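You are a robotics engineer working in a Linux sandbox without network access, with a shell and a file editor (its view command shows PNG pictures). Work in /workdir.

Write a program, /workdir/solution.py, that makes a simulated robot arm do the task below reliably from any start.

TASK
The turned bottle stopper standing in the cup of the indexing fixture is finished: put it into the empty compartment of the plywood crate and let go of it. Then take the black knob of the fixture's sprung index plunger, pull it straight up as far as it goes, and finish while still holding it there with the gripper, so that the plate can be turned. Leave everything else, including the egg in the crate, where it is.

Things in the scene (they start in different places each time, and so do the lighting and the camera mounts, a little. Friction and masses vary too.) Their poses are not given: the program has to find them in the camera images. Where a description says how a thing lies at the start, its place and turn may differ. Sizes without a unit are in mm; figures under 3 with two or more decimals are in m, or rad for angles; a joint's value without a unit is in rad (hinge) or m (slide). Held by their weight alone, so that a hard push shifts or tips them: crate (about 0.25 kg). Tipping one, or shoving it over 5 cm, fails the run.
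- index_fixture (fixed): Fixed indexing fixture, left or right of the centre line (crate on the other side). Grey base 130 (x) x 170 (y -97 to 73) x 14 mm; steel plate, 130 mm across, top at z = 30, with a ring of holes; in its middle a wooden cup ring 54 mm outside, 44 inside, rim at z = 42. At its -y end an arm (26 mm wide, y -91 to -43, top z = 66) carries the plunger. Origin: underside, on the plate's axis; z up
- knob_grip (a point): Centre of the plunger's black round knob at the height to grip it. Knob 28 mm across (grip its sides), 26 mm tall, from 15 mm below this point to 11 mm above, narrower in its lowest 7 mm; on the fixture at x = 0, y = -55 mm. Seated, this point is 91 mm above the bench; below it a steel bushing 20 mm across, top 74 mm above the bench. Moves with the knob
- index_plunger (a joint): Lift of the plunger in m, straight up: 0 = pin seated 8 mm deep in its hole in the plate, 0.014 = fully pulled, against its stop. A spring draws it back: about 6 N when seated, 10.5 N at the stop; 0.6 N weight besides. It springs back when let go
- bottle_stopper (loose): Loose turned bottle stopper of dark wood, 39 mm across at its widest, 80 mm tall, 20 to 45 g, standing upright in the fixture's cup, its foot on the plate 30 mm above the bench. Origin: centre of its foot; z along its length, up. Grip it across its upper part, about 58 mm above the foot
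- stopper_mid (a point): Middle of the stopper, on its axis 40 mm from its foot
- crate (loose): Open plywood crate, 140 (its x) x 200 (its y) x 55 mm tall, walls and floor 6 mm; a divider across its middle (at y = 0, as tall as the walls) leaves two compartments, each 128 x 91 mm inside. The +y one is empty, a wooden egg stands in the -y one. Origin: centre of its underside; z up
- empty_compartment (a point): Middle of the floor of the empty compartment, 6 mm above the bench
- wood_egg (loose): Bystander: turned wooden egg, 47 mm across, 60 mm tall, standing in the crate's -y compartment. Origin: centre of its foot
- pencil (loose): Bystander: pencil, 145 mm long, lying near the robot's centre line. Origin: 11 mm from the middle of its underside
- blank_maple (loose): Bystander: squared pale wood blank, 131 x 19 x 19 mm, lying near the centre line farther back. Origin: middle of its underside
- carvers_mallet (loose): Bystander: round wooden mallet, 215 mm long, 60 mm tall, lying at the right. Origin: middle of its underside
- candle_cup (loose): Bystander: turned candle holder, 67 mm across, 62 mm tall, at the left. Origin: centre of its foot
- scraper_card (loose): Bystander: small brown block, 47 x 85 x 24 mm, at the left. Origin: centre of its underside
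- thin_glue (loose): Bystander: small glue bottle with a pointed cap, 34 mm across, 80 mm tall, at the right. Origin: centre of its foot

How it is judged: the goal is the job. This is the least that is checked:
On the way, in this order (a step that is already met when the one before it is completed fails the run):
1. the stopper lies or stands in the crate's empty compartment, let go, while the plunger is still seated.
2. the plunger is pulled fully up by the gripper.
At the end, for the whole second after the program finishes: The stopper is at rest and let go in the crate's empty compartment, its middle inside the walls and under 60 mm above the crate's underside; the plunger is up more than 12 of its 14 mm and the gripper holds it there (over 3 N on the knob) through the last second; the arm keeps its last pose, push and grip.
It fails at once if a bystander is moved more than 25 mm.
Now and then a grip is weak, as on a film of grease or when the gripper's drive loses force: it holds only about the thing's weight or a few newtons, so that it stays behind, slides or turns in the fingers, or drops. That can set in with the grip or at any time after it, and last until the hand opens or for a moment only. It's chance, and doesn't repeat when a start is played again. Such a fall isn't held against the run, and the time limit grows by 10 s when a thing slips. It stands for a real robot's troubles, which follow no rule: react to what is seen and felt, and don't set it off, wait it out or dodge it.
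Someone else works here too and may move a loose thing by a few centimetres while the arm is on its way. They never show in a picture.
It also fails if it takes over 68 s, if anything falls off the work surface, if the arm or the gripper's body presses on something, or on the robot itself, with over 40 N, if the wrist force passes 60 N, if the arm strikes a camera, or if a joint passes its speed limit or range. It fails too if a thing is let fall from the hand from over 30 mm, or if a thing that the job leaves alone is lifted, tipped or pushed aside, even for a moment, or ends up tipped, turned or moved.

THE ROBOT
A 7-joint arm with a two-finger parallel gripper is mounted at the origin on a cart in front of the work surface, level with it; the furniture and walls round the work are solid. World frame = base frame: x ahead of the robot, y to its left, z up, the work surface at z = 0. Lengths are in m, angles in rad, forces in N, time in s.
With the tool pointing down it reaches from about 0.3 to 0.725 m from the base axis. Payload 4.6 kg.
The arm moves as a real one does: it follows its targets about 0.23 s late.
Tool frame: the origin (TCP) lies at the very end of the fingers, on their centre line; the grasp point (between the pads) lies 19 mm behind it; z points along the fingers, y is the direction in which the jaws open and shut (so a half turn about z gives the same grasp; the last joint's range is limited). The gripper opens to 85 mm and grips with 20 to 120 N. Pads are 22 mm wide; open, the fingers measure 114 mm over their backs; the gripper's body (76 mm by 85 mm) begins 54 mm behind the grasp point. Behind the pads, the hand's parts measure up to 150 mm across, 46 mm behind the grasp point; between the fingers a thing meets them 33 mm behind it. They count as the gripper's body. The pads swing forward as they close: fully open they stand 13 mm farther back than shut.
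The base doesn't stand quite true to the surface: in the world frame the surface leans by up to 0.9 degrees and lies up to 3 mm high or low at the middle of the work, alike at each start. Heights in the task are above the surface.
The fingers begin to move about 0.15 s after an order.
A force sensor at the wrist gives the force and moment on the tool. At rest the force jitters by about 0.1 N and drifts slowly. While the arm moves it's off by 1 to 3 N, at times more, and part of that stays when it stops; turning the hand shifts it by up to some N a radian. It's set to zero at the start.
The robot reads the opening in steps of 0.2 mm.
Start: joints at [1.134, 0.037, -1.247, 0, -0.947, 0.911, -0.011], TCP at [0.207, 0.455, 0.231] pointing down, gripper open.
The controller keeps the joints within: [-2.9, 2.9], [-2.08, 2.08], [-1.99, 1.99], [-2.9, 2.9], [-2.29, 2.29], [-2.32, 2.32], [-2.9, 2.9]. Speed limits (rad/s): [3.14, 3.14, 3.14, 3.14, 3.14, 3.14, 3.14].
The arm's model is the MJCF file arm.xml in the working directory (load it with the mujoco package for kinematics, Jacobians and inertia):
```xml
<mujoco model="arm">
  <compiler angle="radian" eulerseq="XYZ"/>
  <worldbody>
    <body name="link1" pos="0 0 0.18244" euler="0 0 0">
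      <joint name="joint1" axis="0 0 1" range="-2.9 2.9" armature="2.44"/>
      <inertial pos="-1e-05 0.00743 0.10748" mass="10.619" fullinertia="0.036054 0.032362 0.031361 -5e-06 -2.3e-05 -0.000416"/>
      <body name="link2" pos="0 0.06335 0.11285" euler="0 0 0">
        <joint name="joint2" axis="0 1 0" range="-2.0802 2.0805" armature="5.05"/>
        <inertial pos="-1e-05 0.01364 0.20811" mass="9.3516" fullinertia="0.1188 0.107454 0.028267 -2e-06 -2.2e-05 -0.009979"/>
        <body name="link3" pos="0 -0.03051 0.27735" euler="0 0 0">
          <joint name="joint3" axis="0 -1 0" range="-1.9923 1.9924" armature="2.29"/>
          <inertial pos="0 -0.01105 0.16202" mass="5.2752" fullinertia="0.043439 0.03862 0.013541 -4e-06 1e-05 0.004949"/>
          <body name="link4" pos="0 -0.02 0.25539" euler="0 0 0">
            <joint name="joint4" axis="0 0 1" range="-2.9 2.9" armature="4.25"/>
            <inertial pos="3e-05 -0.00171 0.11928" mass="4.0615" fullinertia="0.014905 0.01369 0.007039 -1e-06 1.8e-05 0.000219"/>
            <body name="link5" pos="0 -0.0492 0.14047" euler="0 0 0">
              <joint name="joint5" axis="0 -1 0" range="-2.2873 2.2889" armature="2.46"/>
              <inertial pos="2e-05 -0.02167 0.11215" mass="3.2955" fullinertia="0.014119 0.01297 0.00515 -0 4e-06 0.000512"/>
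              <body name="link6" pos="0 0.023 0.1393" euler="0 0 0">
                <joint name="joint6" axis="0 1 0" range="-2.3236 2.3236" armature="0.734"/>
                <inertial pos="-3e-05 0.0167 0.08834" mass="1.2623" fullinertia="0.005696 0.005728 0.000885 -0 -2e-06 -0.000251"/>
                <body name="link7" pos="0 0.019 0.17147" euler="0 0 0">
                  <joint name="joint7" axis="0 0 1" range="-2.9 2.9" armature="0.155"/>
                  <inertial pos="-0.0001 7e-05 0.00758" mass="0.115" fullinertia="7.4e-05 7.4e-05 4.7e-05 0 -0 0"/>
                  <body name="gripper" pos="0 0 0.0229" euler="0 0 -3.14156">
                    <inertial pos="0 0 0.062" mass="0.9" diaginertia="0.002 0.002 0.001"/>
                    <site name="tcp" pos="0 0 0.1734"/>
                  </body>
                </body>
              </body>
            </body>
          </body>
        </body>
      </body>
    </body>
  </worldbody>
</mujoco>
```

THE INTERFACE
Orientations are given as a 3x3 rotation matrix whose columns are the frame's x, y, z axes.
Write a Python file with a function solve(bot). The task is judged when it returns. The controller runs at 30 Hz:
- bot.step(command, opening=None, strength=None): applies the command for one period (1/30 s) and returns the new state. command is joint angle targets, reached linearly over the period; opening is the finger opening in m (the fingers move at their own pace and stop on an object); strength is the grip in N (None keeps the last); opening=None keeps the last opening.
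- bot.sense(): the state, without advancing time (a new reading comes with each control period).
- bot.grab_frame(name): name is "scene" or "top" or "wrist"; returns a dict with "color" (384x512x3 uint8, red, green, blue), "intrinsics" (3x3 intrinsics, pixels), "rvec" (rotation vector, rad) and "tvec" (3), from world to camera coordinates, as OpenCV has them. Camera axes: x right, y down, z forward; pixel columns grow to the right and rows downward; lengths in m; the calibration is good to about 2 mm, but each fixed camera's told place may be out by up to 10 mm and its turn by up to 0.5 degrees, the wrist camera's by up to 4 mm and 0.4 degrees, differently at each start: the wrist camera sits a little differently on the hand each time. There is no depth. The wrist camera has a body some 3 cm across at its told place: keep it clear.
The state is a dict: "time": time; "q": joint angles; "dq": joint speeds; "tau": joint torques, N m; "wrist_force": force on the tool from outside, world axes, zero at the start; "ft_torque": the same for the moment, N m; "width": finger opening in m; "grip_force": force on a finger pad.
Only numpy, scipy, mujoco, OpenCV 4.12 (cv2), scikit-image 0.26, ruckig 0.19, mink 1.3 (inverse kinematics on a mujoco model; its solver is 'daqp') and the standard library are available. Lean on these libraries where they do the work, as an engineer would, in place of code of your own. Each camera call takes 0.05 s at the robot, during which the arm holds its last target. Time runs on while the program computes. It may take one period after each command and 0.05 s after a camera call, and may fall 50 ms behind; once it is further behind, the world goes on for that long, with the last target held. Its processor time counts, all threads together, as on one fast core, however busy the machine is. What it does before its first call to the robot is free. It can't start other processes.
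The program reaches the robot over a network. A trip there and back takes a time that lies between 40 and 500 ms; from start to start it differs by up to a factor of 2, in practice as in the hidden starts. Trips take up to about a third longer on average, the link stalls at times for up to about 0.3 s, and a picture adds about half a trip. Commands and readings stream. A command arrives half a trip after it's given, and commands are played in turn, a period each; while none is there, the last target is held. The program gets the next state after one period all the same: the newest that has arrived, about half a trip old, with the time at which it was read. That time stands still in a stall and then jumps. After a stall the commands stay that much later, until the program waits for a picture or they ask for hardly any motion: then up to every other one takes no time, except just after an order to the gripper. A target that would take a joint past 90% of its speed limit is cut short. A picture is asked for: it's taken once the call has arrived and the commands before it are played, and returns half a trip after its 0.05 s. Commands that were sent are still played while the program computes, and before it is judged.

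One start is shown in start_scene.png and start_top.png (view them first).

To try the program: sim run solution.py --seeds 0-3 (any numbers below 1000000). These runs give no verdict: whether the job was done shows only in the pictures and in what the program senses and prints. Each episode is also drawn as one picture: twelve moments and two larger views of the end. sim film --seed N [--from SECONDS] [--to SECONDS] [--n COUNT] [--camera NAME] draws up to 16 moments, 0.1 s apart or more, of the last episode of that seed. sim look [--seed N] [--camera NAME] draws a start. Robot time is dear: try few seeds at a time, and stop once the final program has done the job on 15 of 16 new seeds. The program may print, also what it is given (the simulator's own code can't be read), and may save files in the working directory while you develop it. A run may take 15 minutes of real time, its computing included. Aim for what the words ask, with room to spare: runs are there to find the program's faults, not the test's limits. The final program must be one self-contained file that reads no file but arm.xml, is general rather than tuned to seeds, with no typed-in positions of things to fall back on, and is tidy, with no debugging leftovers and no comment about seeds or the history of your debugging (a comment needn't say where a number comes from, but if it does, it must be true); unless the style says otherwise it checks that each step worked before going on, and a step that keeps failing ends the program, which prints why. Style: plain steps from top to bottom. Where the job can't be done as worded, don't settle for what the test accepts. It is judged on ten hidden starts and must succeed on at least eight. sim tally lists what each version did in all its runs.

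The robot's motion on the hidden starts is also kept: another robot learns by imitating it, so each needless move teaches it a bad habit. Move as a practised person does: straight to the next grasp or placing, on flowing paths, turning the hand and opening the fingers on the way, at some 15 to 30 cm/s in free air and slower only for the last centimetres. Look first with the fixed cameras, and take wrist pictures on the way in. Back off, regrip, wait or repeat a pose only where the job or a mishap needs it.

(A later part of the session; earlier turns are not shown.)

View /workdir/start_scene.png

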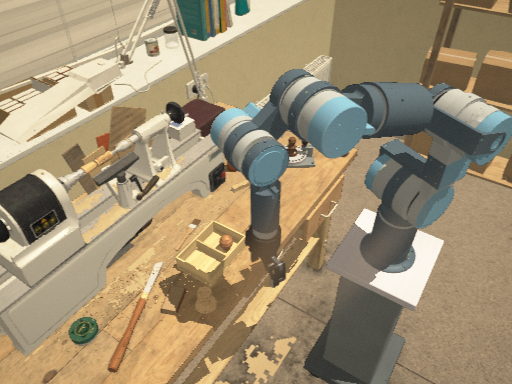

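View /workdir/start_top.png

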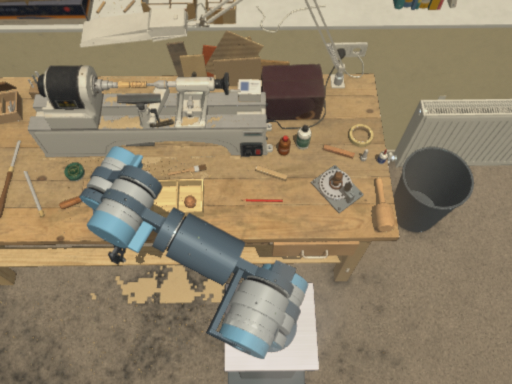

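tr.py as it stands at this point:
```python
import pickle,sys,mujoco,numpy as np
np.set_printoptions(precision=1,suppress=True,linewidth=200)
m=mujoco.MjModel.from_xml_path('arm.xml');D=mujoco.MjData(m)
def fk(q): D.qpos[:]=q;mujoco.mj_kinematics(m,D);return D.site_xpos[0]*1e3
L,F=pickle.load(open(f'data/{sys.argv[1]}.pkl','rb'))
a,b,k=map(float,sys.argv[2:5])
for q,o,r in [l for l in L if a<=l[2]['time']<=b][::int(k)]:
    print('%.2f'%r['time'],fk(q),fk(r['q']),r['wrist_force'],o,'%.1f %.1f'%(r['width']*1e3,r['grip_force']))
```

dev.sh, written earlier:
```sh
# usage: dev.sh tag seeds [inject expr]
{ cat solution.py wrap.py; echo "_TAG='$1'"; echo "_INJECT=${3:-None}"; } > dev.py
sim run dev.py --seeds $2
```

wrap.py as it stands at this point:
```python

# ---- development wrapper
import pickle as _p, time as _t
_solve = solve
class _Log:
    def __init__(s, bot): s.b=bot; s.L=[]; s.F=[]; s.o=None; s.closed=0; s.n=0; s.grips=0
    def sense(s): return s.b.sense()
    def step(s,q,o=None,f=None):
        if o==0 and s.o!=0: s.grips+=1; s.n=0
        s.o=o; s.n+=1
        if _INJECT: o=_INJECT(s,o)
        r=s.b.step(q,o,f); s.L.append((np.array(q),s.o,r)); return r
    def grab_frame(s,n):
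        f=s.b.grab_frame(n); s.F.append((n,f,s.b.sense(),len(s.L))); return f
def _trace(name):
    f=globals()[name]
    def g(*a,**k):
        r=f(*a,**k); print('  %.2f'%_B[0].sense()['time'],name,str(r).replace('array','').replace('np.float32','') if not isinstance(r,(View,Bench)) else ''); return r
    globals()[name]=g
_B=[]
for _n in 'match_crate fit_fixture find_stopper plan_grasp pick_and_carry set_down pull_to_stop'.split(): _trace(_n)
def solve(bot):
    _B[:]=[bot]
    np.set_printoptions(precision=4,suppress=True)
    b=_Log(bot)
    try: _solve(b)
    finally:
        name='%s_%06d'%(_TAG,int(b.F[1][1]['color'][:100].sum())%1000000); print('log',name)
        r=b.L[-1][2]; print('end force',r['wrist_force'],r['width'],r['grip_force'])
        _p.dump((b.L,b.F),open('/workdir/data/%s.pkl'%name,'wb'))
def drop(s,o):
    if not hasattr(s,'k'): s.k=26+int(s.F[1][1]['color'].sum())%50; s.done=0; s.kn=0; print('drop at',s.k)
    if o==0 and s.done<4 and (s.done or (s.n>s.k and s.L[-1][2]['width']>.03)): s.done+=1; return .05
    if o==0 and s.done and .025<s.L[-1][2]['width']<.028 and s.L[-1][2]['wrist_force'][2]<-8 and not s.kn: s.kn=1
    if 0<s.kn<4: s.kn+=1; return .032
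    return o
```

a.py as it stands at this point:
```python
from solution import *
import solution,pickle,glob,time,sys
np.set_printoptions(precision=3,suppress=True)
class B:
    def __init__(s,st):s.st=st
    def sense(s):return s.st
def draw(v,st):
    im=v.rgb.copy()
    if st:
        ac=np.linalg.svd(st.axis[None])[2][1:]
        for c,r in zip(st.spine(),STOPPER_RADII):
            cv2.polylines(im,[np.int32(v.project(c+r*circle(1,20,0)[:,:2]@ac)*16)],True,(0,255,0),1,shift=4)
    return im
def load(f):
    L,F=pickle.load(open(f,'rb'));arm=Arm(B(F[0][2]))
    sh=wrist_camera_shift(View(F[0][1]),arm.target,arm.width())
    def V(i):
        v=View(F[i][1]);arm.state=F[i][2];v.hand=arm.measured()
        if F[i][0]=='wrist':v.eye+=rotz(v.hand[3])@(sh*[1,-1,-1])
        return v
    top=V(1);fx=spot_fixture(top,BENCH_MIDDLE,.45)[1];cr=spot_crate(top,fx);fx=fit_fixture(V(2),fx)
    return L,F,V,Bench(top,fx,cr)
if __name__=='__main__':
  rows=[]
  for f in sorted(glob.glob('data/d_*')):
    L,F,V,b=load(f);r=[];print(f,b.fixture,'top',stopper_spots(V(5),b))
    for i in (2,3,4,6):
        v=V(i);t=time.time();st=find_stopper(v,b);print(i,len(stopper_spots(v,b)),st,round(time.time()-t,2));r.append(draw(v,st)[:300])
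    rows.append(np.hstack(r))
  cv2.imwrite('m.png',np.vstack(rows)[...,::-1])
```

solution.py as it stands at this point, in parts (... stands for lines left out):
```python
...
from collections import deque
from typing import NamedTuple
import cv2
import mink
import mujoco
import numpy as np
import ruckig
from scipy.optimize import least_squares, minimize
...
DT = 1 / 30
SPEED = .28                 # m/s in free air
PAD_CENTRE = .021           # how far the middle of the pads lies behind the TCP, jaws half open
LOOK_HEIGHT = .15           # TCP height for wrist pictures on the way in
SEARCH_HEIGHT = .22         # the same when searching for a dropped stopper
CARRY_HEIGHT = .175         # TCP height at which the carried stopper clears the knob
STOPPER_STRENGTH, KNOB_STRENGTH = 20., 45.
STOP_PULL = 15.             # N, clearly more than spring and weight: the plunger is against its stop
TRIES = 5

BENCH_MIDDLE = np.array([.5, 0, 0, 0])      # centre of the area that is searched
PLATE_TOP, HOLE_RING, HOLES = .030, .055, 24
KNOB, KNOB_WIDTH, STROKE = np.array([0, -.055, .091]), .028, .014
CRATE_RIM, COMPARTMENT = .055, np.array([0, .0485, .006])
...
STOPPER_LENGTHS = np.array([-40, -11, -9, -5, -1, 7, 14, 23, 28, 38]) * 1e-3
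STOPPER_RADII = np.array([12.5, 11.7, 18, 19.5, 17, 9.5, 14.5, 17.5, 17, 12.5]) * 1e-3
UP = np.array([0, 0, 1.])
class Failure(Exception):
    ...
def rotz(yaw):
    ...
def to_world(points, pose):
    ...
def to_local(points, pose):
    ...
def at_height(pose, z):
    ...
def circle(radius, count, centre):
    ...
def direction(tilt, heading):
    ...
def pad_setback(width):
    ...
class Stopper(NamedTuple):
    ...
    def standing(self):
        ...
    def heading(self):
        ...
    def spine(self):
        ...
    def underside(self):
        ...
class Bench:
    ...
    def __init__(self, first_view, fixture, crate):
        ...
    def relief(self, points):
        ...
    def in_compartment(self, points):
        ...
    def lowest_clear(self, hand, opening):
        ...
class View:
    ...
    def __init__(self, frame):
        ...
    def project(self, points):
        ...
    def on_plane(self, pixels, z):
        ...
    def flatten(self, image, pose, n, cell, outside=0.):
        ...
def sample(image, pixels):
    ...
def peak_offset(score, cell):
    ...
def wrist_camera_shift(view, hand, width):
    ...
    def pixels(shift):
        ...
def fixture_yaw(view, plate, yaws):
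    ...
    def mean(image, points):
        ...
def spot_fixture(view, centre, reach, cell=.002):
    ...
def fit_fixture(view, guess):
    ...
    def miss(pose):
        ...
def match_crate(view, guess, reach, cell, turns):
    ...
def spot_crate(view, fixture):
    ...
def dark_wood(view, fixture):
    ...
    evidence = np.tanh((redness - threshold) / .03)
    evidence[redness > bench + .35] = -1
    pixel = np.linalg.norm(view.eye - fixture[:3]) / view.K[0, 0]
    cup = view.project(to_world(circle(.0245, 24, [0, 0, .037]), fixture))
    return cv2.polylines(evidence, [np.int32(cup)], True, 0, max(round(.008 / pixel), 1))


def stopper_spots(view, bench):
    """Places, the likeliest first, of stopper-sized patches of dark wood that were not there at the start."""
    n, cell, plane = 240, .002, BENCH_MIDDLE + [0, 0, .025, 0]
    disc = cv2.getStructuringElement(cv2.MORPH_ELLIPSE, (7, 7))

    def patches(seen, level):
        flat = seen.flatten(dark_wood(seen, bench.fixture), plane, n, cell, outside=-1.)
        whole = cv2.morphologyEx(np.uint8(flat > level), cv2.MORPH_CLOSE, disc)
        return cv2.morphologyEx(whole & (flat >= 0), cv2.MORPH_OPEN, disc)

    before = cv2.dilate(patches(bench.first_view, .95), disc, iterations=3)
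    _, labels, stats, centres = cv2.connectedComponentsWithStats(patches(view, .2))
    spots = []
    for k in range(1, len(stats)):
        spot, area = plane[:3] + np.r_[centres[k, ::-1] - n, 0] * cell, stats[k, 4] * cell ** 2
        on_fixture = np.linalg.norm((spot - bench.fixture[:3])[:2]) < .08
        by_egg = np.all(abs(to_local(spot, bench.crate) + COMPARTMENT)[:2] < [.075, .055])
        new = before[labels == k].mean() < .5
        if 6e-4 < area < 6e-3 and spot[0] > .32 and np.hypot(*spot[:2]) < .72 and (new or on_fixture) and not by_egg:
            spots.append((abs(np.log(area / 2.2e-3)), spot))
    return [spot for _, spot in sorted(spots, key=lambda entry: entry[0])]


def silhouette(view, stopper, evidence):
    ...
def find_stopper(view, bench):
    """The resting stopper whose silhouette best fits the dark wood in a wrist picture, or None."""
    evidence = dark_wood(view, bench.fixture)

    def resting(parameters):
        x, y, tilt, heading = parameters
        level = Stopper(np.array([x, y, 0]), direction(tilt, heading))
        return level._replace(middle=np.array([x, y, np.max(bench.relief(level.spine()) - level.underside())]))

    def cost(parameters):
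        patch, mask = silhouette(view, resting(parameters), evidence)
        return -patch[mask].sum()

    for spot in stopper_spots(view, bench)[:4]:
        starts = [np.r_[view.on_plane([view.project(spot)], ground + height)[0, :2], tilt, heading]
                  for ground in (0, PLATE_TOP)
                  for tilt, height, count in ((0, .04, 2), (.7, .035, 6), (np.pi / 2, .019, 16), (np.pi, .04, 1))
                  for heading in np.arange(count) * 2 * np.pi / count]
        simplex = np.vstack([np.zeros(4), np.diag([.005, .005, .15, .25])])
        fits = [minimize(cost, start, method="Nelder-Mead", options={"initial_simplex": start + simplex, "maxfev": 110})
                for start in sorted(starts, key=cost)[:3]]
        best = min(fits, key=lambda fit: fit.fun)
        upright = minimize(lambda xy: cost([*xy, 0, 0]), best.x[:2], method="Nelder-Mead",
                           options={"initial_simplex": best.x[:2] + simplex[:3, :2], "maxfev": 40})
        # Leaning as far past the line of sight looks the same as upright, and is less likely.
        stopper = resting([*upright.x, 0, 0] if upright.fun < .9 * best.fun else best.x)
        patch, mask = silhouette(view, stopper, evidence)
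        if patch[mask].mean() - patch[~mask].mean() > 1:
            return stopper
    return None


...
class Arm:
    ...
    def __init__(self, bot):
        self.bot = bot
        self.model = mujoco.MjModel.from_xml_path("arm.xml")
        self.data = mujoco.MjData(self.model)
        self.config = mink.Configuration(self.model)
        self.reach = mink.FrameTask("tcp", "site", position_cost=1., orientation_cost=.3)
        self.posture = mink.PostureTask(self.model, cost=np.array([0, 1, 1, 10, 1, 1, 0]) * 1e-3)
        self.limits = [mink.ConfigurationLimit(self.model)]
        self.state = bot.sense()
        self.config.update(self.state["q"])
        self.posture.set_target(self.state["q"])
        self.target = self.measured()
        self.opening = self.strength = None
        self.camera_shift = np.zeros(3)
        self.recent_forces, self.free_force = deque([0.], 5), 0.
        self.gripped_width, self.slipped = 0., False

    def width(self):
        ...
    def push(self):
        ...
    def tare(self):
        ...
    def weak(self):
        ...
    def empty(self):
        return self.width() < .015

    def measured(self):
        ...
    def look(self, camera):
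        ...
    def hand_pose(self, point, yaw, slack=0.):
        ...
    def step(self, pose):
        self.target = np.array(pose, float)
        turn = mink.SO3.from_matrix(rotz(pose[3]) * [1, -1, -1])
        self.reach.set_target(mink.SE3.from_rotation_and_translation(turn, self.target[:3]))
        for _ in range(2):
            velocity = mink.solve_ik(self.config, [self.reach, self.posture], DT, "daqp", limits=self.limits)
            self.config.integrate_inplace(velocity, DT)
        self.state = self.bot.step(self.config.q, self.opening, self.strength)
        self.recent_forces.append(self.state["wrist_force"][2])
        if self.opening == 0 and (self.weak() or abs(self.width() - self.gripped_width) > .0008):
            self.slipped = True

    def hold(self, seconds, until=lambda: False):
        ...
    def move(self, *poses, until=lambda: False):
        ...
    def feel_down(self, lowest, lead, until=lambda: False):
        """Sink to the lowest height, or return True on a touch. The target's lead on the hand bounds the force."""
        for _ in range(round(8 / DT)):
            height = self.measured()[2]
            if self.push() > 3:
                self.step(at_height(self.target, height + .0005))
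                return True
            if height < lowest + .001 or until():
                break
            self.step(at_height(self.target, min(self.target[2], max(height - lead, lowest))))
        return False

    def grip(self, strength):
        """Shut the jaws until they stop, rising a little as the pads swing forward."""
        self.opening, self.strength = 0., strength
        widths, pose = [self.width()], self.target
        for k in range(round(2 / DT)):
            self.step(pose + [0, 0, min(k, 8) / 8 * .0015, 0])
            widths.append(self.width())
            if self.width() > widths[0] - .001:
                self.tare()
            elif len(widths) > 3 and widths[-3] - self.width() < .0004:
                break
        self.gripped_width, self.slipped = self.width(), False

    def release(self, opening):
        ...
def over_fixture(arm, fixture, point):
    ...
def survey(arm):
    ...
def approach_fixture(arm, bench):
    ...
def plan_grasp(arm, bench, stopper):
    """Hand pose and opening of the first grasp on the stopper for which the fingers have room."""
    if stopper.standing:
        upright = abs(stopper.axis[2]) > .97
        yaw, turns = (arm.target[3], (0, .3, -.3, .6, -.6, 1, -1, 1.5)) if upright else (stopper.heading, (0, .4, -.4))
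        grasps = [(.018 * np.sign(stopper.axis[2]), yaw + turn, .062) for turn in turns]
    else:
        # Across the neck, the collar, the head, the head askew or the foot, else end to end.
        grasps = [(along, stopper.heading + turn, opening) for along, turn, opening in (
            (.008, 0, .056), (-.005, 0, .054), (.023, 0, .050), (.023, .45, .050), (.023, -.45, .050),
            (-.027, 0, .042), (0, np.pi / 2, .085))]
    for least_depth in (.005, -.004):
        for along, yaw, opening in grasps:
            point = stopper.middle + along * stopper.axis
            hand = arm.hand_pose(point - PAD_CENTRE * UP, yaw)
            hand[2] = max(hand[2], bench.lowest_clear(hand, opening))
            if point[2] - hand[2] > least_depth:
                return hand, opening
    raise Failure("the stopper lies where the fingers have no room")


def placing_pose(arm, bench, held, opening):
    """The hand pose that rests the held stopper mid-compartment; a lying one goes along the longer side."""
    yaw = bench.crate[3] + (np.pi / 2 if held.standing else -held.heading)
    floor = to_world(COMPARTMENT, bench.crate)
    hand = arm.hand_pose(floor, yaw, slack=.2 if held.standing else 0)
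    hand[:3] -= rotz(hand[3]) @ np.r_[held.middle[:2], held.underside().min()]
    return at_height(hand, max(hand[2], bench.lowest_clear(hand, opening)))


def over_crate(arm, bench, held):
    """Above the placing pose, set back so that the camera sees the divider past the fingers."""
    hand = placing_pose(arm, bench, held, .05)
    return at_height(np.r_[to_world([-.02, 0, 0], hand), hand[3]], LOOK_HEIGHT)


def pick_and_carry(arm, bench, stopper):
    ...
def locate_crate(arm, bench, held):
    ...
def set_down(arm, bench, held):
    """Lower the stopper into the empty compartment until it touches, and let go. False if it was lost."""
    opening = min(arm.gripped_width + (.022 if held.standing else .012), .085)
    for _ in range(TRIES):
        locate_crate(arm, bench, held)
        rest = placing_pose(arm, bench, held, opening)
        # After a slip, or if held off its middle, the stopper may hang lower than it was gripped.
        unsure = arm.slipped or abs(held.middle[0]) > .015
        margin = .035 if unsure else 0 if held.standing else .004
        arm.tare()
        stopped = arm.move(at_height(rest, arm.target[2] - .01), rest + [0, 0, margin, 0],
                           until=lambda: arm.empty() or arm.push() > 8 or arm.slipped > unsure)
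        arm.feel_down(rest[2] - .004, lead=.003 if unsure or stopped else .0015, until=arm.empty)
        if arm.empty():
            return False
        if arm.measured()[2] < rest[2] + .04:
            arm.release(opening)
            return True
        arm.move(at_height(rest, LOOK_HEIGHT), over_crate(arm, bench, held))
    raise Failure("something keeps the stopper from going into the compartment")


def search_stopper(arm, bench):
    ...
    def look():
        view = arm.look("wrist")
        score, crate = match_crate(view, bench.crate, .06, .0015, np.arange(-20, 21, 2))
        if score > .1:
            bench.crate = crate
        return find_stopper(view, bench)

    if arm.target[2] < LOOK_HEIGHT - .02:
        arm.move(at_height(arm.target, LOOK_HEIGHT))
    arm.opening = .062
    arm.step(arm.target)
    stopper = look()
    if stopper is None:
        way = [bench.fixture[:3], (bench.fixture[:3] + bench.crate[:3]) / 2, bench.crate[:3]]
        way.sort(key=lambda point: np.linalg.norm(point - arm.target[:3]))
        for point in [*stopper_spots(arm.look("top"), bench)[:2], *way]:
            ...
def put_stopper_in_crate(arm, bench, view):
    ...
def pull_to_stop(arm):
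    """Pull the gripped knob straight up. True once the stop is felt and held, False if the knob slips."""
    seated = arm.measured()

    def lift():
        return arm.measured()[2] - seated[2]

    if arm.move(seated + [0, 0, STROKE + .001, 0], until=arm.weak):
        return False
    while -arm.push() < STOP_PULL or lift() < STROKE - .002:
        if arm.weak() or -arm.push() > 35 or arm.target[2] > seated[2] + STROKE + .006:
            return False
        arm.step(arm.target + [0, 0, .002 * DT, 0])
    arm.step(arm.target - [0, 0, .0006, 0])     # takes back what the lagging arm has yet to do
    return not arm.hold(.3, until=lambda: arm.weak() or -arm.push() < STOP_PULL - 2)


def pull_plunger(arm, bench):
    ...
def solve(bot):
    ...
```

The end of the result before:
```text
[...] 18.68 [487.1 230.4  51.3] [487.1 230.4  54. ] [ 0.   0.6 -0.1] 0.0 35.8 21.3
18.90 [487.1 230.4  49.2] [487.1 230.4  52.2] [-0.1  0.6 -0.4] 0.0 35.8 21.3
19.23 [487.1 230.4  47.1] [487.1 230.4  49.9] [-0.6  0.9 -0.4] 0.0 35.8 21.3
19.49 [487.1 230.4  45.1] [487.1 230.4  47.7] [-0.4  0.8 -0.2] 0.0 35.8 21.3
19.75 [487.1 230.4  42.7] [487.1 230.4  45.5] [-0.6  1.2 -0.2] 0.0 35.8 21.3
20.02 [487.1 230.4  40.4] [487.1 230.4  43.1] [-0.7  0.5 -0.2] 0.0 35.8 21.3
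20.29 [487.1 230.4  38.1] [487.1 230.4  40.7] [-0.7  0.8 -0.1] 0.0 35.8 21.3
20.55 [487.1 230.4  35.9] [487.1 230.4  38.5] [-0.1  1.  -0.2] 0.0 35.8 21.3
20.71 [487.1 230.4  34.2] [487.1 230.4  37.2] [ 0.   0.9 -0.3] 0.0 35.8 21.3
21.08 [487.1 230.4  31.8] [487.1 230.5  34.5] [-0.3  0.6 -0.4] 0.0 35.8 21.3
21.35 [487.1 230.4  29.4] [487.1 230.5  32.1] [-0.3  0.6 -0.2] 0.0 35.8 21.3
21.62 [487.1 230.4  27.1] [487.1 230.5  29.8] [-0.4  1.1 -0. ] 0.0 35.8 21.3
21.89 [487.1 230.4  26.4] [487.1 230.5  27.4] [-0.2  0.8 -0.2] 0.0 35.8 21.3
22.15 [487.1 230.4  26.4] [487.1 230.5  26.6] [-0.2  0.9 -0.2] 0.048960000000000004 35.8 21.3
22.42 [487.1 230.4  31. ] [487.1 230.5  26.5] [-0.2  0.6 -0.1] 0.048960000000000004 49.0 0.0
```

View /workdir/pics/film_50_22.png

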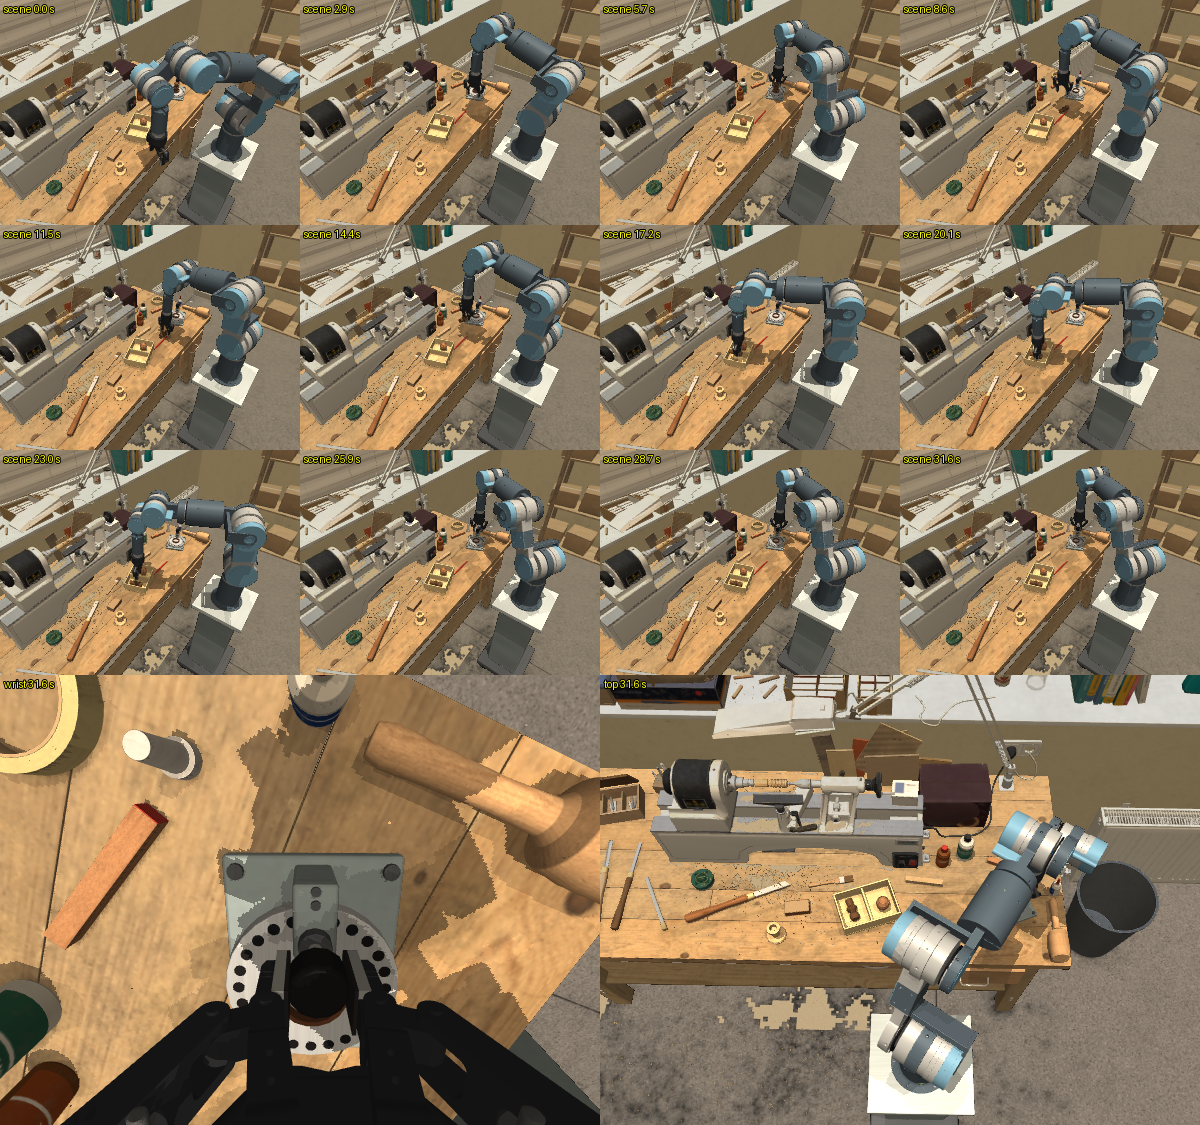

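```bash
cd /workdir; python - <<'E'
s=open('solution.py').read()
def rep(a,b):
    global s
    assert s.count(a)==1,(s.count(a),a)
    s=s.replace(a,b)
rep("def stopper_spots(view, bench):","def stopper_spots(view, bench, level):")
rep("patches(view, .2))","patches(view, level))")
rep("def patches(seen, level):","def patches(seen, above):");rep("flat > level","flat > above")
rep("stopper_spots(view, bench)[:4]","stopper_spots(view, bench, level=.2)[:4]")
rep('stopper_spots(arm.look("top"), bench)','stopper_spots(arm.look("top"), bench, level=.8)')
rep("        self.gripped_width, self.slipped = 0., False\n","        self.gripped_width, self.slipped, self.fresh = 0., False, True\n")
rep("        return self.width() < .015\n","        return self.width() < max(self.gripped_width - .006, .015)\n")
rep('''        self.state = self.bot.step(self.config.q, self.opening, self.strength)
''','''        before, self.state = self.state, self.bot.step(self.config.q, self.opening, self.strength)
        self.fresh = self.state["time"] > before["time"]    # False while the link stalls
''')
rep("        if self.opening == 0 and (self.weak() or abs(self.width() - self.gripped_width) > .0008):",
    "        if self.gripped_width and (self.weak() or abs(self.width() - self.gripped_width) > .0008):")
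rep("round(8 / DT)","round(15 / DT)")
rep('''            widths.append(self.width())
            if self.width() > widths[0] - .001:
                self.tare()
            elif len(widths) > 3 and widths[-3] - self.width() < .0004:
                break
        self.gripped_width, self.slipped = self.width(), False
''','''            if not self.fresh:
                continue
            widths.append(self.width())
            if self.width() > widths[0] - .001:
                self.tare()
            elif len(widths) > 3 and widths[-3] - self.width() < .0004:
                break
        self.gripped_width, self.slipped = self.width(), False
        self.opening = max(self.width() - .008, 0)      # should the thing fall, the jaws will not shut on top of it
''')
rep('''def placing_pose(arm, bench, held, opening):''','''def placing_pose(arm, bench, held):''')
rep('''    return at_height(hand, max(hand[2], bench.lowest_clear(hand, opening)))
''','''    return hand
''')
rep("placing_pose(arm, bench, held, .05)","placing_pose(arm, bench, held)")
a=s.index("        rest = placing_pose(arm, bench, held, opening)");b=s.index("        arm.move(at_height(rest, LOOK_HEIGHT), over")
s=s[:a]+'''        rest = placing_pose(arm, bench, held)
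        lowest = max(rest[2] - .005, bench.lowest_clear(rest, opening))
        # After a slip, or if held off its middle, the stopper may hang lower than it was gripped.
        unsure = arm.slipped or abs(held.middle[0]) > .015
        feel_from = max(rest[2] + (.035 if unsure else 0 if held.standing else .004), lowest)
        arm.tare()
        unsure |= arm.move(at_height(rest, arm.target[2] - .01), at_height(rest, feel_from),
                           until=lambda: arm.empty() or arm.push() > 8 or (arm.slipped and not unsure))
        touched = arm.feel_down(lowest, lead=.003 if unsure else .0015, until=arm.empty)
        if arm.empty():
            return False
        if arm.measured()[2] < (rest[2] + .04 if touched else lowest + .005):
            arm.release(opening)
            return True
'''+s[b:]
rep("arm.step(arm.target + [0, 0, .002 * DT, 0])","arm.step(arm.target + [0, 0, .002 * DT if arm.fresh else 0, 0])")
rep("-arm.push() < STOP_PULL - 2)","-arm.push() < SPRING_PULL - 2)")
rep("STOP_PULL = 15.             # N, clearly more than spring and weight: the plunger is against its stop",
    "SPRING_PULL = 11.1          # N, spring and weight of the plunger at its stop\nSTOP_PULL = 15.             # N, clearly more than that: the stop is felt")
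open('solution.py','w').write(s)
w=open('wrap.py').read()
w=w.replace("""        if o==0 and s.o!=0: s.grips+=1; s.n=0""","""        if o==0 and s.o!=0: s.grips+=1; s.n=0""")
w=w[:w.index("def drop")]+'''
def mk(ks):
  def drop(s,o):
    if not hasattr(s,'k'): s.k=ks[int(s.F[1][1]['color'].sum())%len(ks)]; s.done=0; print('drop at',s.k)
    if o is not None and o<.03 and s.done<4 and s.grips==1 and (s.done or s.n>s.k): s.done+=1; return .05
    return o
  return drop
def lowering(s,o):
    if not hasattr(s,'k'): s.k=6+int(s.F[1][1]['color'].sum())%12; s.done=0; print('drop at',s.k)
    if len(s.F)==4 and s.done<3 and len(s.L)-s.F[3][3]>s.k: s.done+=1; return .045
    return o
'''
open('wrap.py','w').write(w)
E
sed -i 's/stopper_spots(V(5),b)/stopper_spots(V(5),b,.8)/;s/stopper_spots(v,b)/stopper_spots(v,b,.2)/' a.py; python a.py | grep top
bash dev.sh f 21-24 lowering | grep -v -e drawn -e printed -e fit_fix
```

```text
data/d_166547.pkl [ 0.444  0.263  0.    -0.154] top [array([0.538, 0.063, 0.025])]
2 1 Stopper(middle=array([0.446, 0.263, 0.07 ]), axis=array([0., 0., 1.])) 0.11
3 1 Stopper(middle=array([0.555, 0.065, 0.03 ]), axis=array([-0.777,  0.408,  0.48 ])) 0.11
4 2 Stopper(middle=array([0.558, 0.064, 0.019]), axis=array([ 0.898, -0.431, -0.088])) 0.11
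6 2 Stopper(middle=array([0.558, 0.065, 0.019]), axis=array([ 0.906, -0.417, -0.065])) 0.11
data/d_342231.pkl [ 0.481  0.318 -0.001  0.278] top [array([0.475, 0.432, 0.025])]
2 1 Stopper(middle=array([0.482, 0.317, 0.069]), axis=array([0., 0., 1.])) 0.11
data/d_467040.pkl [ 0.419 -0.242  0.001  0.04 ] top [array([0.55 , 0.124, 0.025])]
2 1 Stopper(middle=array([ 0.418, -0.244,  0.071]), axis=array([0., 0., 1.])) 0.11
3 1 Stopper(middle=array([0.497, 0.056, 0.021]), axis=array([-0.653,  0.756, -0.037])) 0.11
4 2 Stopper(middle=array([0.556, 0.12 , 0.028]), axis=array([ 0.871, -0.28 , -0.405])) 0.11
6 1 Stopper(middle=array([0.555, 0.121, 0.026]), axis=array([-0.911,  0.274,  0.308])) 0.11
data/d_802347.pkl [0.455 0.156 0.    0.088] top []
2 1 Stopper(middle=array([0.455, 0.154, 0.07 ]), axis=array([0., 0., 1.])) 0.1
3 1 Stopper(middle=array([0.582, 0.036, 0.02 ]), axis=array([-0.83 , -0.557,  0.01 ])) 0.1
4 1 Stopper(middle=array([0.602, 0.009, 0.019]), axis=array([-0.284, -0.958, -0.047])) 0.1
6 1 Stopper(middle=array([0.603, 0.009, 0.02 ]), axis=array([-0.303, -0.953, -0.011])) 0.1
data/d_829003.pkl [ 0.477 -0.097  0.001 -0.06 ] top []
2 1 Stopper(middle=array([ 0.478, -0.099,  0.071]), axis=array([0., 0., 1.])) 0.11
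4 1 Stopper(middle=array([0.407, 0.028, 0.02 ]), axis=array([-0.998,  0.05 , -0.042])) 0.11
6 1 Stopper(middle=array([0.408, 0.028, 0.02 ]), axis=array([-0.997,  0.073,  0.   ])) 0.11
data/d_925445.pkl [ 0.434 -0.272  0.001 -0.21 ] top []
2 3 Stopper(middle=array([ 0.436, -0.273,  0.071]), axis=array([0., 0., 1.])) 0.1
3 1 Stopper(middle=array([ 0.501, -0.076,  0.021]), axis=array([-0.981, -0.193,  0.003])) 0.1
4 1 Stopper(middle=array([ 0.558, -0.077,  0.021]), axis=array([-0.716, -0.692, -0.094])) 0.1
6 1 Stopper(middle=array([ 0.576, -0.1  ,  0.021]), axis=array([-0.807, -0.59 ,  0.034])) 0.1
seed 21: stopped at 7.57 s: the force at the wrist passed 60 N (7.57 s, 0.28 s of it while the program computed)
  peaks (forces smoothed over 0.04 s; joint_speed as a share of its limit): {'wrist_N': 62.55, 'joint_speed': 0.37}
      0.44 match_crate ((0.37960356), ([ 0.4569, -0.1185,  0.    , -0.384 ]))
    drop at 14
      2.89 find_stopper Stopper(middle=([0.5444, 0.1665, 0.0693]), axis=([0., 0., 1.]))
      2.89 plan_grasp (([0.5444, 0.1665, 0.0663, 0.576 ]), 0.062)
      6.21 pick_and_carry Stopper(middle=([-0.0004,  0.    ,  0.0009]), axis=([0., 0., 1.]))
      6.52 match_crate ((0.33663553), ([ 0.4401, -0.1386, -0.0007, -0.4189]))
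    log f_010247
    end force [-1.9849  3.4088 42.7157] 0.03234 26.12565613759216
seed 22: stopped at 9.82 s: the force at the wrist passed 60 N (9.82 s, 0.28 s of it while the program computed)
  peaks (forces smoothed over 0.04 s; joint_speed as a share of its limit): {'wrist_N': 63.13, 'joint_speed': 0.32}
      0.40 match_crate ((0.4604329), ([0.5063, 0.1811, 0.    , 0.3142]))
    drop at 15
      4.10 find_stopper Stopper(middle=([ 0.525 , -0.2848,  0.0696]), axis=([0., 0., 1.]))
      4.10 plan_grasp (([ 0.525 , -0.2848,  0.0666,  1.9373]), 0.062)
      8.38 pick_and_carry Stopper(middle=([0.0002, 0.    , 0.0011]), axis=([0., 0., 1.]))
      8.79 match_crate ((0.44071597), ([ 0.5103,  0.1876, -0.0004,  0.3491]))
    log f_465628
    end force [-0.6169 -1.0433  0.0118] 0.033 0.06898809699123376
seed 23: ran (14.72 s, 0.57 s of it while the program computed)
  peaks (forces smoothed over 0.04 s; joint_speed as a share of its limit): {'wrist_N': 26.35, 'joint_speed': 0.29}
      0.33 match_crate ((0.43404812), ([ 0.5015, -0.293 ,  0.    , -0.3142]))
    drop at 6
      2.68 find_stopper Stopper(middle=([0.5264, 0.1726, 0.0698]), axis=([0., 0., 1.]))
      2.68 plan_grasp (([0.5264, 0.1726, 0.0668, 0.8378]), 0.062)
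      6.56 pick_and_carry Stopper(middle=([-0.0003,  0.    ,  0.0013]), axis=([0., 0., 1.]))
      6.77 match_crate ((0.46015072), ([ 0.5083, -0.2825, -0.0002, -0.2793]))
      7.62 set_down False
    The stopper slipped out of the hand.
      8.72 match_crate ((0.44213414), ([ 0.5083, -0.2825, -0.0002, -0.2793]))
      8.87 find_stopper Stopper(middle=([ 0.5626, -0.2459,  0.0255]), axis=([0.3035, 0.9523, 0.0308]))
      9.01 match_crate ((0.46812844), ([ 0.5068, -0.2821, -0.0002, -0.2793]))
      9.15 find_stopper Stopper(middle=([ 0.5632, -0.2451,  0.0251]), axis=([ 0.3147,  0.9459, -0.0787]))
      13.35 pull_to_stop True
    The stopper is in the crate and the plunger is held at its stop.
    log f_105485
    end force [  8.2107  -2.6962 -25.4808] 0.0264 45.742279359837994
seed 24: ran (15.41 s, 0.55 s of it while the program computed)
  peaks (forces smoothed over 0.04 s; joint_speed as a share of its limit): {'wrist_N': 21.84, 'joint_speed': 0.29}
      0.38 match_crate ((0.5295449), ([ 0.4624,  0.1511,  0.    , -0.384 ]))
    drop at 12
      3.36 find_stopper Stopper(middle=([ 0.4105, -0.1314,  0.0708]), axis=([0., 0., 1.]))
      3.36 plan_grasp (([ 0.4105, -0.1314,  0.0678,  1.4137]), 0.062)
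      6.82 pick_and_carry Stopper(middle=([-0.    ,  0.    ,  0.0012]), axis=([0., 0., 1.]))
      7.05 match_crate ((0.4008093), ([ 0.4791,  0.1384,  0.0008, -0.4189]))
      8.03 set_down False
    The stopper slipped out of the hand.
      9.09 match_crate ((0.36454818), ([ 0.4811,  0.1391,  0.0008, -0.4189]))
      9.22 find_stopper Stopper(middle=([0.5318, 0.1773, 0.0262]), axis=([ 0.8694,  0.4935, -0.0236]))
      9.38 match_crate ((0.44357184), ([ 0.4811,  0.1391,  0.0008, -0.4189]))
      9.53 find_stopper Stopper(middle=([0.5313, 0.1771, 0.026 ]), axis=([ 0.8737,  0.4829, -0.0589]))
      14.03 pull_to_stop True
    The stopper is in the crate and the plunger is held at its stop.
    log f_941495
    end force [  6.9358   3.3471 -20.4328] 0.0264 45.44689922360703
4 run
```

```bash
cd /workdir; python tr.py f_010247 6.7 8 1; echo; python tr.py f_465628 9.0 10 1; echo; python tr.py f_941495 7.3 8.5 2
```

```text
6.72 [464.  -92.7 144.8] [468.1 -90.7 150.5] [ 0.  -0.1 -0.2] 0.027970000000000002 36.0 20.0
6.74 [462.8 -93.1 142.3] [468.1 -90.9 150.4] [-0.6  0.2 -0.1] 0.027970000000000002 36.0 20.0
6.78 [461.6 -93.4 139.2] [468.  -91.  150.3] [-0.2  0.3 -0. ] 0.027970000000000002 36.0 20.0
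6.80 [460.7 -93.7 135.5] [467.8 -91.2 150.1] [-0.3  0.1 -0.1] 0.027970000000000002 36.0 20.0
6.83 [460.2 -93.8 131.2] [467.6 -91.3 149.8] [ 0.1  0.3 -0.2] 0.027970000000000002 36.0 20.0
6.88 [460.  -93.9 126.4] [467.1 -91.5 149.1] [0.7 0.6 0.1] 0.027970000000000002 36.0 20.0
6.92 [460.  -93.9 120.8] [466.5 -91.8 148.1] [ 0.1  0.6 -0.3] 0.027970000000000002 36.0 20.0
6.95 [460.  -93.9 114.3] [465.8 -92.  147. ] [ 0.1  0.4 -0.1] 0.027970000000000002 36.0 20.0
6.97 [460.  -93.9 107.2] [465.4 -92.2 146.3] [ 0.4  0.5 -0.3] 0.027970000000000002 36.0 20.0
7.02 [460.  -93.9  99.7] [464.3 -92.5 143.6] [0.7 0.7 0.3] 0.027970000000000002 36.0 20.0
7.05 [460.  -93.9  91.9] [463.4 -92.8 141.2] [ 0.8 -0.2 -0.4] 0.027970000000000002 36.0 20.0
7.08 [460.  -93.9  84.2] [462.7 -92.9 139.1] [-0.2 -0.4 -0.6] 0.027970000000000002 36.0 20.0
7.12 [460.  -93.9  76.7] [461.7 -93.  134.9] [ 0.1  0.5 -0.2] 0.027970000000000002 36.0 20.0
7.14 [460.  -93.9  69.6] [461.3 -93.2 132. ] [ 0.7  0.8 -1.2] 0.027970000000000002 36.0 20.0
7.18 [460.  -93.9  63.2] [461.1 -93.4 126.6] [0.4 0.5 0.4] 0.027970000000000002 36.0 20.0
7.22 [460.  -93.9  57.7] [461.1 -93.5 121.6] [-0.2  1.3  0.6] 0.027970000000000002 36.0 20.0
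7.25 [460.  -93.9  53.2] [461.1 -93.7 116. ] [ 0.5  0.5 -0.2] 0.027970000000000002 36.0 20.0
7.28 [460.  -93.9  49.7] [461.  -93.7 110. ] [ 0.8 -0.4 -1.4] 0.027970000000000002 36.0 20.0
7.32 [460.  -93.9  47.2] [460.9 -93.8 103.6] [ 1.4 -0.1 -0.6] 0.027970000000000002 39.4 0.0
7.35 [460.  -93.9  45.8] [460.8 -93.8  97.1] [ 0.3 -0.7  0.1] 0.027970000000000002 43.9 0.0
7.38 [460.  -93.9  45. ] [460.7 -93.9  92.2] [ 0.6 -1.3  0.8] 0.027970000000000002 44.9 0.0
7.39 [460.  -93.9  44.6] [460.6 -93.9  88.9] [ 1.3 -0.7 -0.1] 0.027970000000000002 44.4 0.0
7.39 [460.  -93.9  44.5] [460.6 -93.9  88.9] [ 1.3 -0.7 -0.1] 0.027970000000000002 44.4 0.0
7.39 [460.  -93.9  44.4] [460.6 -93.9  88.9] [ 1.3 -0.7 -0.1] 0.027970000000000002 44.4 0.0
7.52 [460.  -93.9  44.4] [460.3 -93.9  67.3] [-2.   3.4 42.7] 0.027970000000000002 32.3 26.1

9.02 [496.1 217.7 145.7] [497.6 207.  150.1] [ 0.6 -0.3 -0.2] 0.028135 36.0 20.0
9.04 [495.6 220.9 143.6] [497.6 207.3 150. ] [ 0.5 -0.8 -0.5] 0.028135 36.0 20.0
9.08 [495.2 224.  140.7] [497.5 207.8 149.9] [ 0.6 -0.8 -0.1] 0.028135 36.0 20.0
9.12 [494.7 226.9 137. ] [497.4 208.6 149.6] [ 0.8 -0.9  0.3] 0.028135 36.0 20.0
9.16 [494.4 229.4 132.5] [497.1 209.8 149.1] [ 0.6 -0.4  0.3] 0.028135 36.0 20.0
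9.18 [494.1 231.2 127.3] [496.8 210.8 148.6] [ 0.7 -0.1  0.1] 0.028135 36.0 20.0
9.22 [493.9 232.3 121.3] [496.5 212.9 147.6] [ 1.  -1.   0.2] 0.028135 36.0 20.0
9.25 [493.8 232.8 114.7] [496.5 214.5 146.9] [ 1.  -0.1  0.1] 0.028135 36.0 20.0
9.28 [493.8 233.  107.6] [496.5 216.8 145.6] [ 0.8 -1.   0.7] 0.028135 36.0 20.0
9.32 [493.8 233.  100.1] [496.4 219.8 143. ] [ 1.  -0.3  0.6] 0.028135 36.0 20.0
9.35 [493.8 233.   92.3] [496.2 221.5 141. ] [ 0.8 -1.1  0.2] 0.028135 36.0 20.0
9.38 [493.8 233.   84.6] [495.9 223.7 137.6] [ 0.8 -0.6  1.1] 0.028135 36.0 20.0
9.43 [493.8 233.   77. ] [495.6 226.  132.5] [ 0.7 -0.8  0.9] 0.028135 36.0 20.0
9.45 [493.8 233.   70. ] [495.4 227.2 129. ] [1.2 0.1 0.9] 0.028135 36.0 20.0
9.49 [493.8 233.   63.6] [495.1 228.8 122.4] [2.1 0.3 0.5] 0.028135 36.0 20.0
9.51 [493.8 233.   58. ] [495.  229.3 119.5] [1.1 0.1 0.2] 0.028135 36.0 20.0
9.55 [493.8 233.   53.5] [494.8 230.4 111.9] [0.4 0.4 0.1] 0.028135 36.0 20.0
9.58 [493.8 233.   49.9] [494.7 231.  105.5] [ 0.2 -1.2  1.2] 0.028135 38.4 0.0
9.62 [493.8 233.   47.7] [494.6 231.5  98.9] [ 1.3 -0.7  0. ] 0.028135 43.2 0.0
9.65 [493.8 233.   46.3] [494.5 231.9  92.2] [ 0.8 -0.7 -0. ] 0.028135 44.9 0.0
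9.68 [493.8 233.   45.5] [494.5 232.2  85.7] [ 0.8  0.3 -0.3] 0.028135 42.6 0.0
9.72 [493.8 233.   45.1] [494.4 232.4  79.5] [ 0.6 -0.2  0. ] 0.028135 37.9 0.0
9.75 [493.8 233.   44.9] [494.3 232.5  73.7] [-0.6 -1.   0. ] 0.028135 33.0 0.1

7.33 [486.1 180.1 143.7] [473.3 176.7 150.1] [-0.6 -0.1 -0.6] 0.027970000000000002 35.8 20.0
7.39 [492.3 181.4 137.3] [474.6 177.2 149.6] [-0.6 -0.4 -0.2] 0.027970000000000002 35.8 20.0
7.45 [496.8 182.3 127.6] [476.8 178.  148.6] [-0.5 -0.3  0.1] 0.027970000000000002 35.8 20.0
7.53 [498.6 182.6 115.1] [481.1 179.4 146.1] [-0.3 -0.2  0.3] 0.027970000000000002 35.8 20.0
7.59 [498.9 182.7 100.5] [485.4 180.3 141.9] [-0.7  0.1  0.9] 0.027970000000000002 35.8 20.0
7.66 [498.9 182.7  85.2] [489.6 181.1 135.4] [-1.1 -0.2  0.3] 0.027970000000000002 35.8 20.0
7.72 [498.9 182.7  70.7] [493.2 181.9 128.6] [0.1 0.3 0.4] 0.027970000000000002 35.8 20.0
7.79 [498.9 182.7  59.5] [496.1 182.4 116.9] [-0.1  0.9  0.4] 0.027970000000000002 44.4 0.0
7.86 [498.9 182.7  53.4] [497.5 182.6 104.4] [-0.5  0.1  0.7] 0.027970000000000002 41.4 0.0
7.92 [498.9 182.7  50.6] [498.2 182.7  91.3] [-0.4 -0.1  0.5] 0.027970000000000002 31.7 0.0
7.99 [498.9 182.7  49.6] [498.5 182.7  79.1] [-0.1  0.5  0.1] 0.027970000000000002 28.0 0.0
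8.06 [498.9 182.7  49.6] [498.6 182.7  69.3] [0.1 0.1 0.7] 0.027970000000000002 28.0 0.0
8.12 [498.9 182.7  50.6] [498.6 182.7  62.9] [ 0.1  0.2 -0.5] 0.027970000000000002 28.0 0.0
8.18 [498.9 182.7  54.2] [498.7 182.7  57.8] [-0.1 -0.2 -0.2] 0.027970000000000002 28.0 0.0
8.26 [498.9 182.7  61.7] [498.8 182.7  54.5] [-0.5 -0.1  0.3] 0.027970000000000002 28.0 0.0
8.32 [498.9 182.7  73.2] [498.8 182.7  53.3] [-0.3  0.  -0.3] 0.027970000000000002 28.0 0.0
8.39 [498.9 182.7  87.7] [499.  182.7  53.5] [-0.7  0.1 -0.7] 0.027970000000000002 28.0 0.0
8.46 [498.9 182.7 103.6] [499.  182.7  56.5] [-0.3  0.3 -0.7] 0.027970000000000002 28.0 0.0
```

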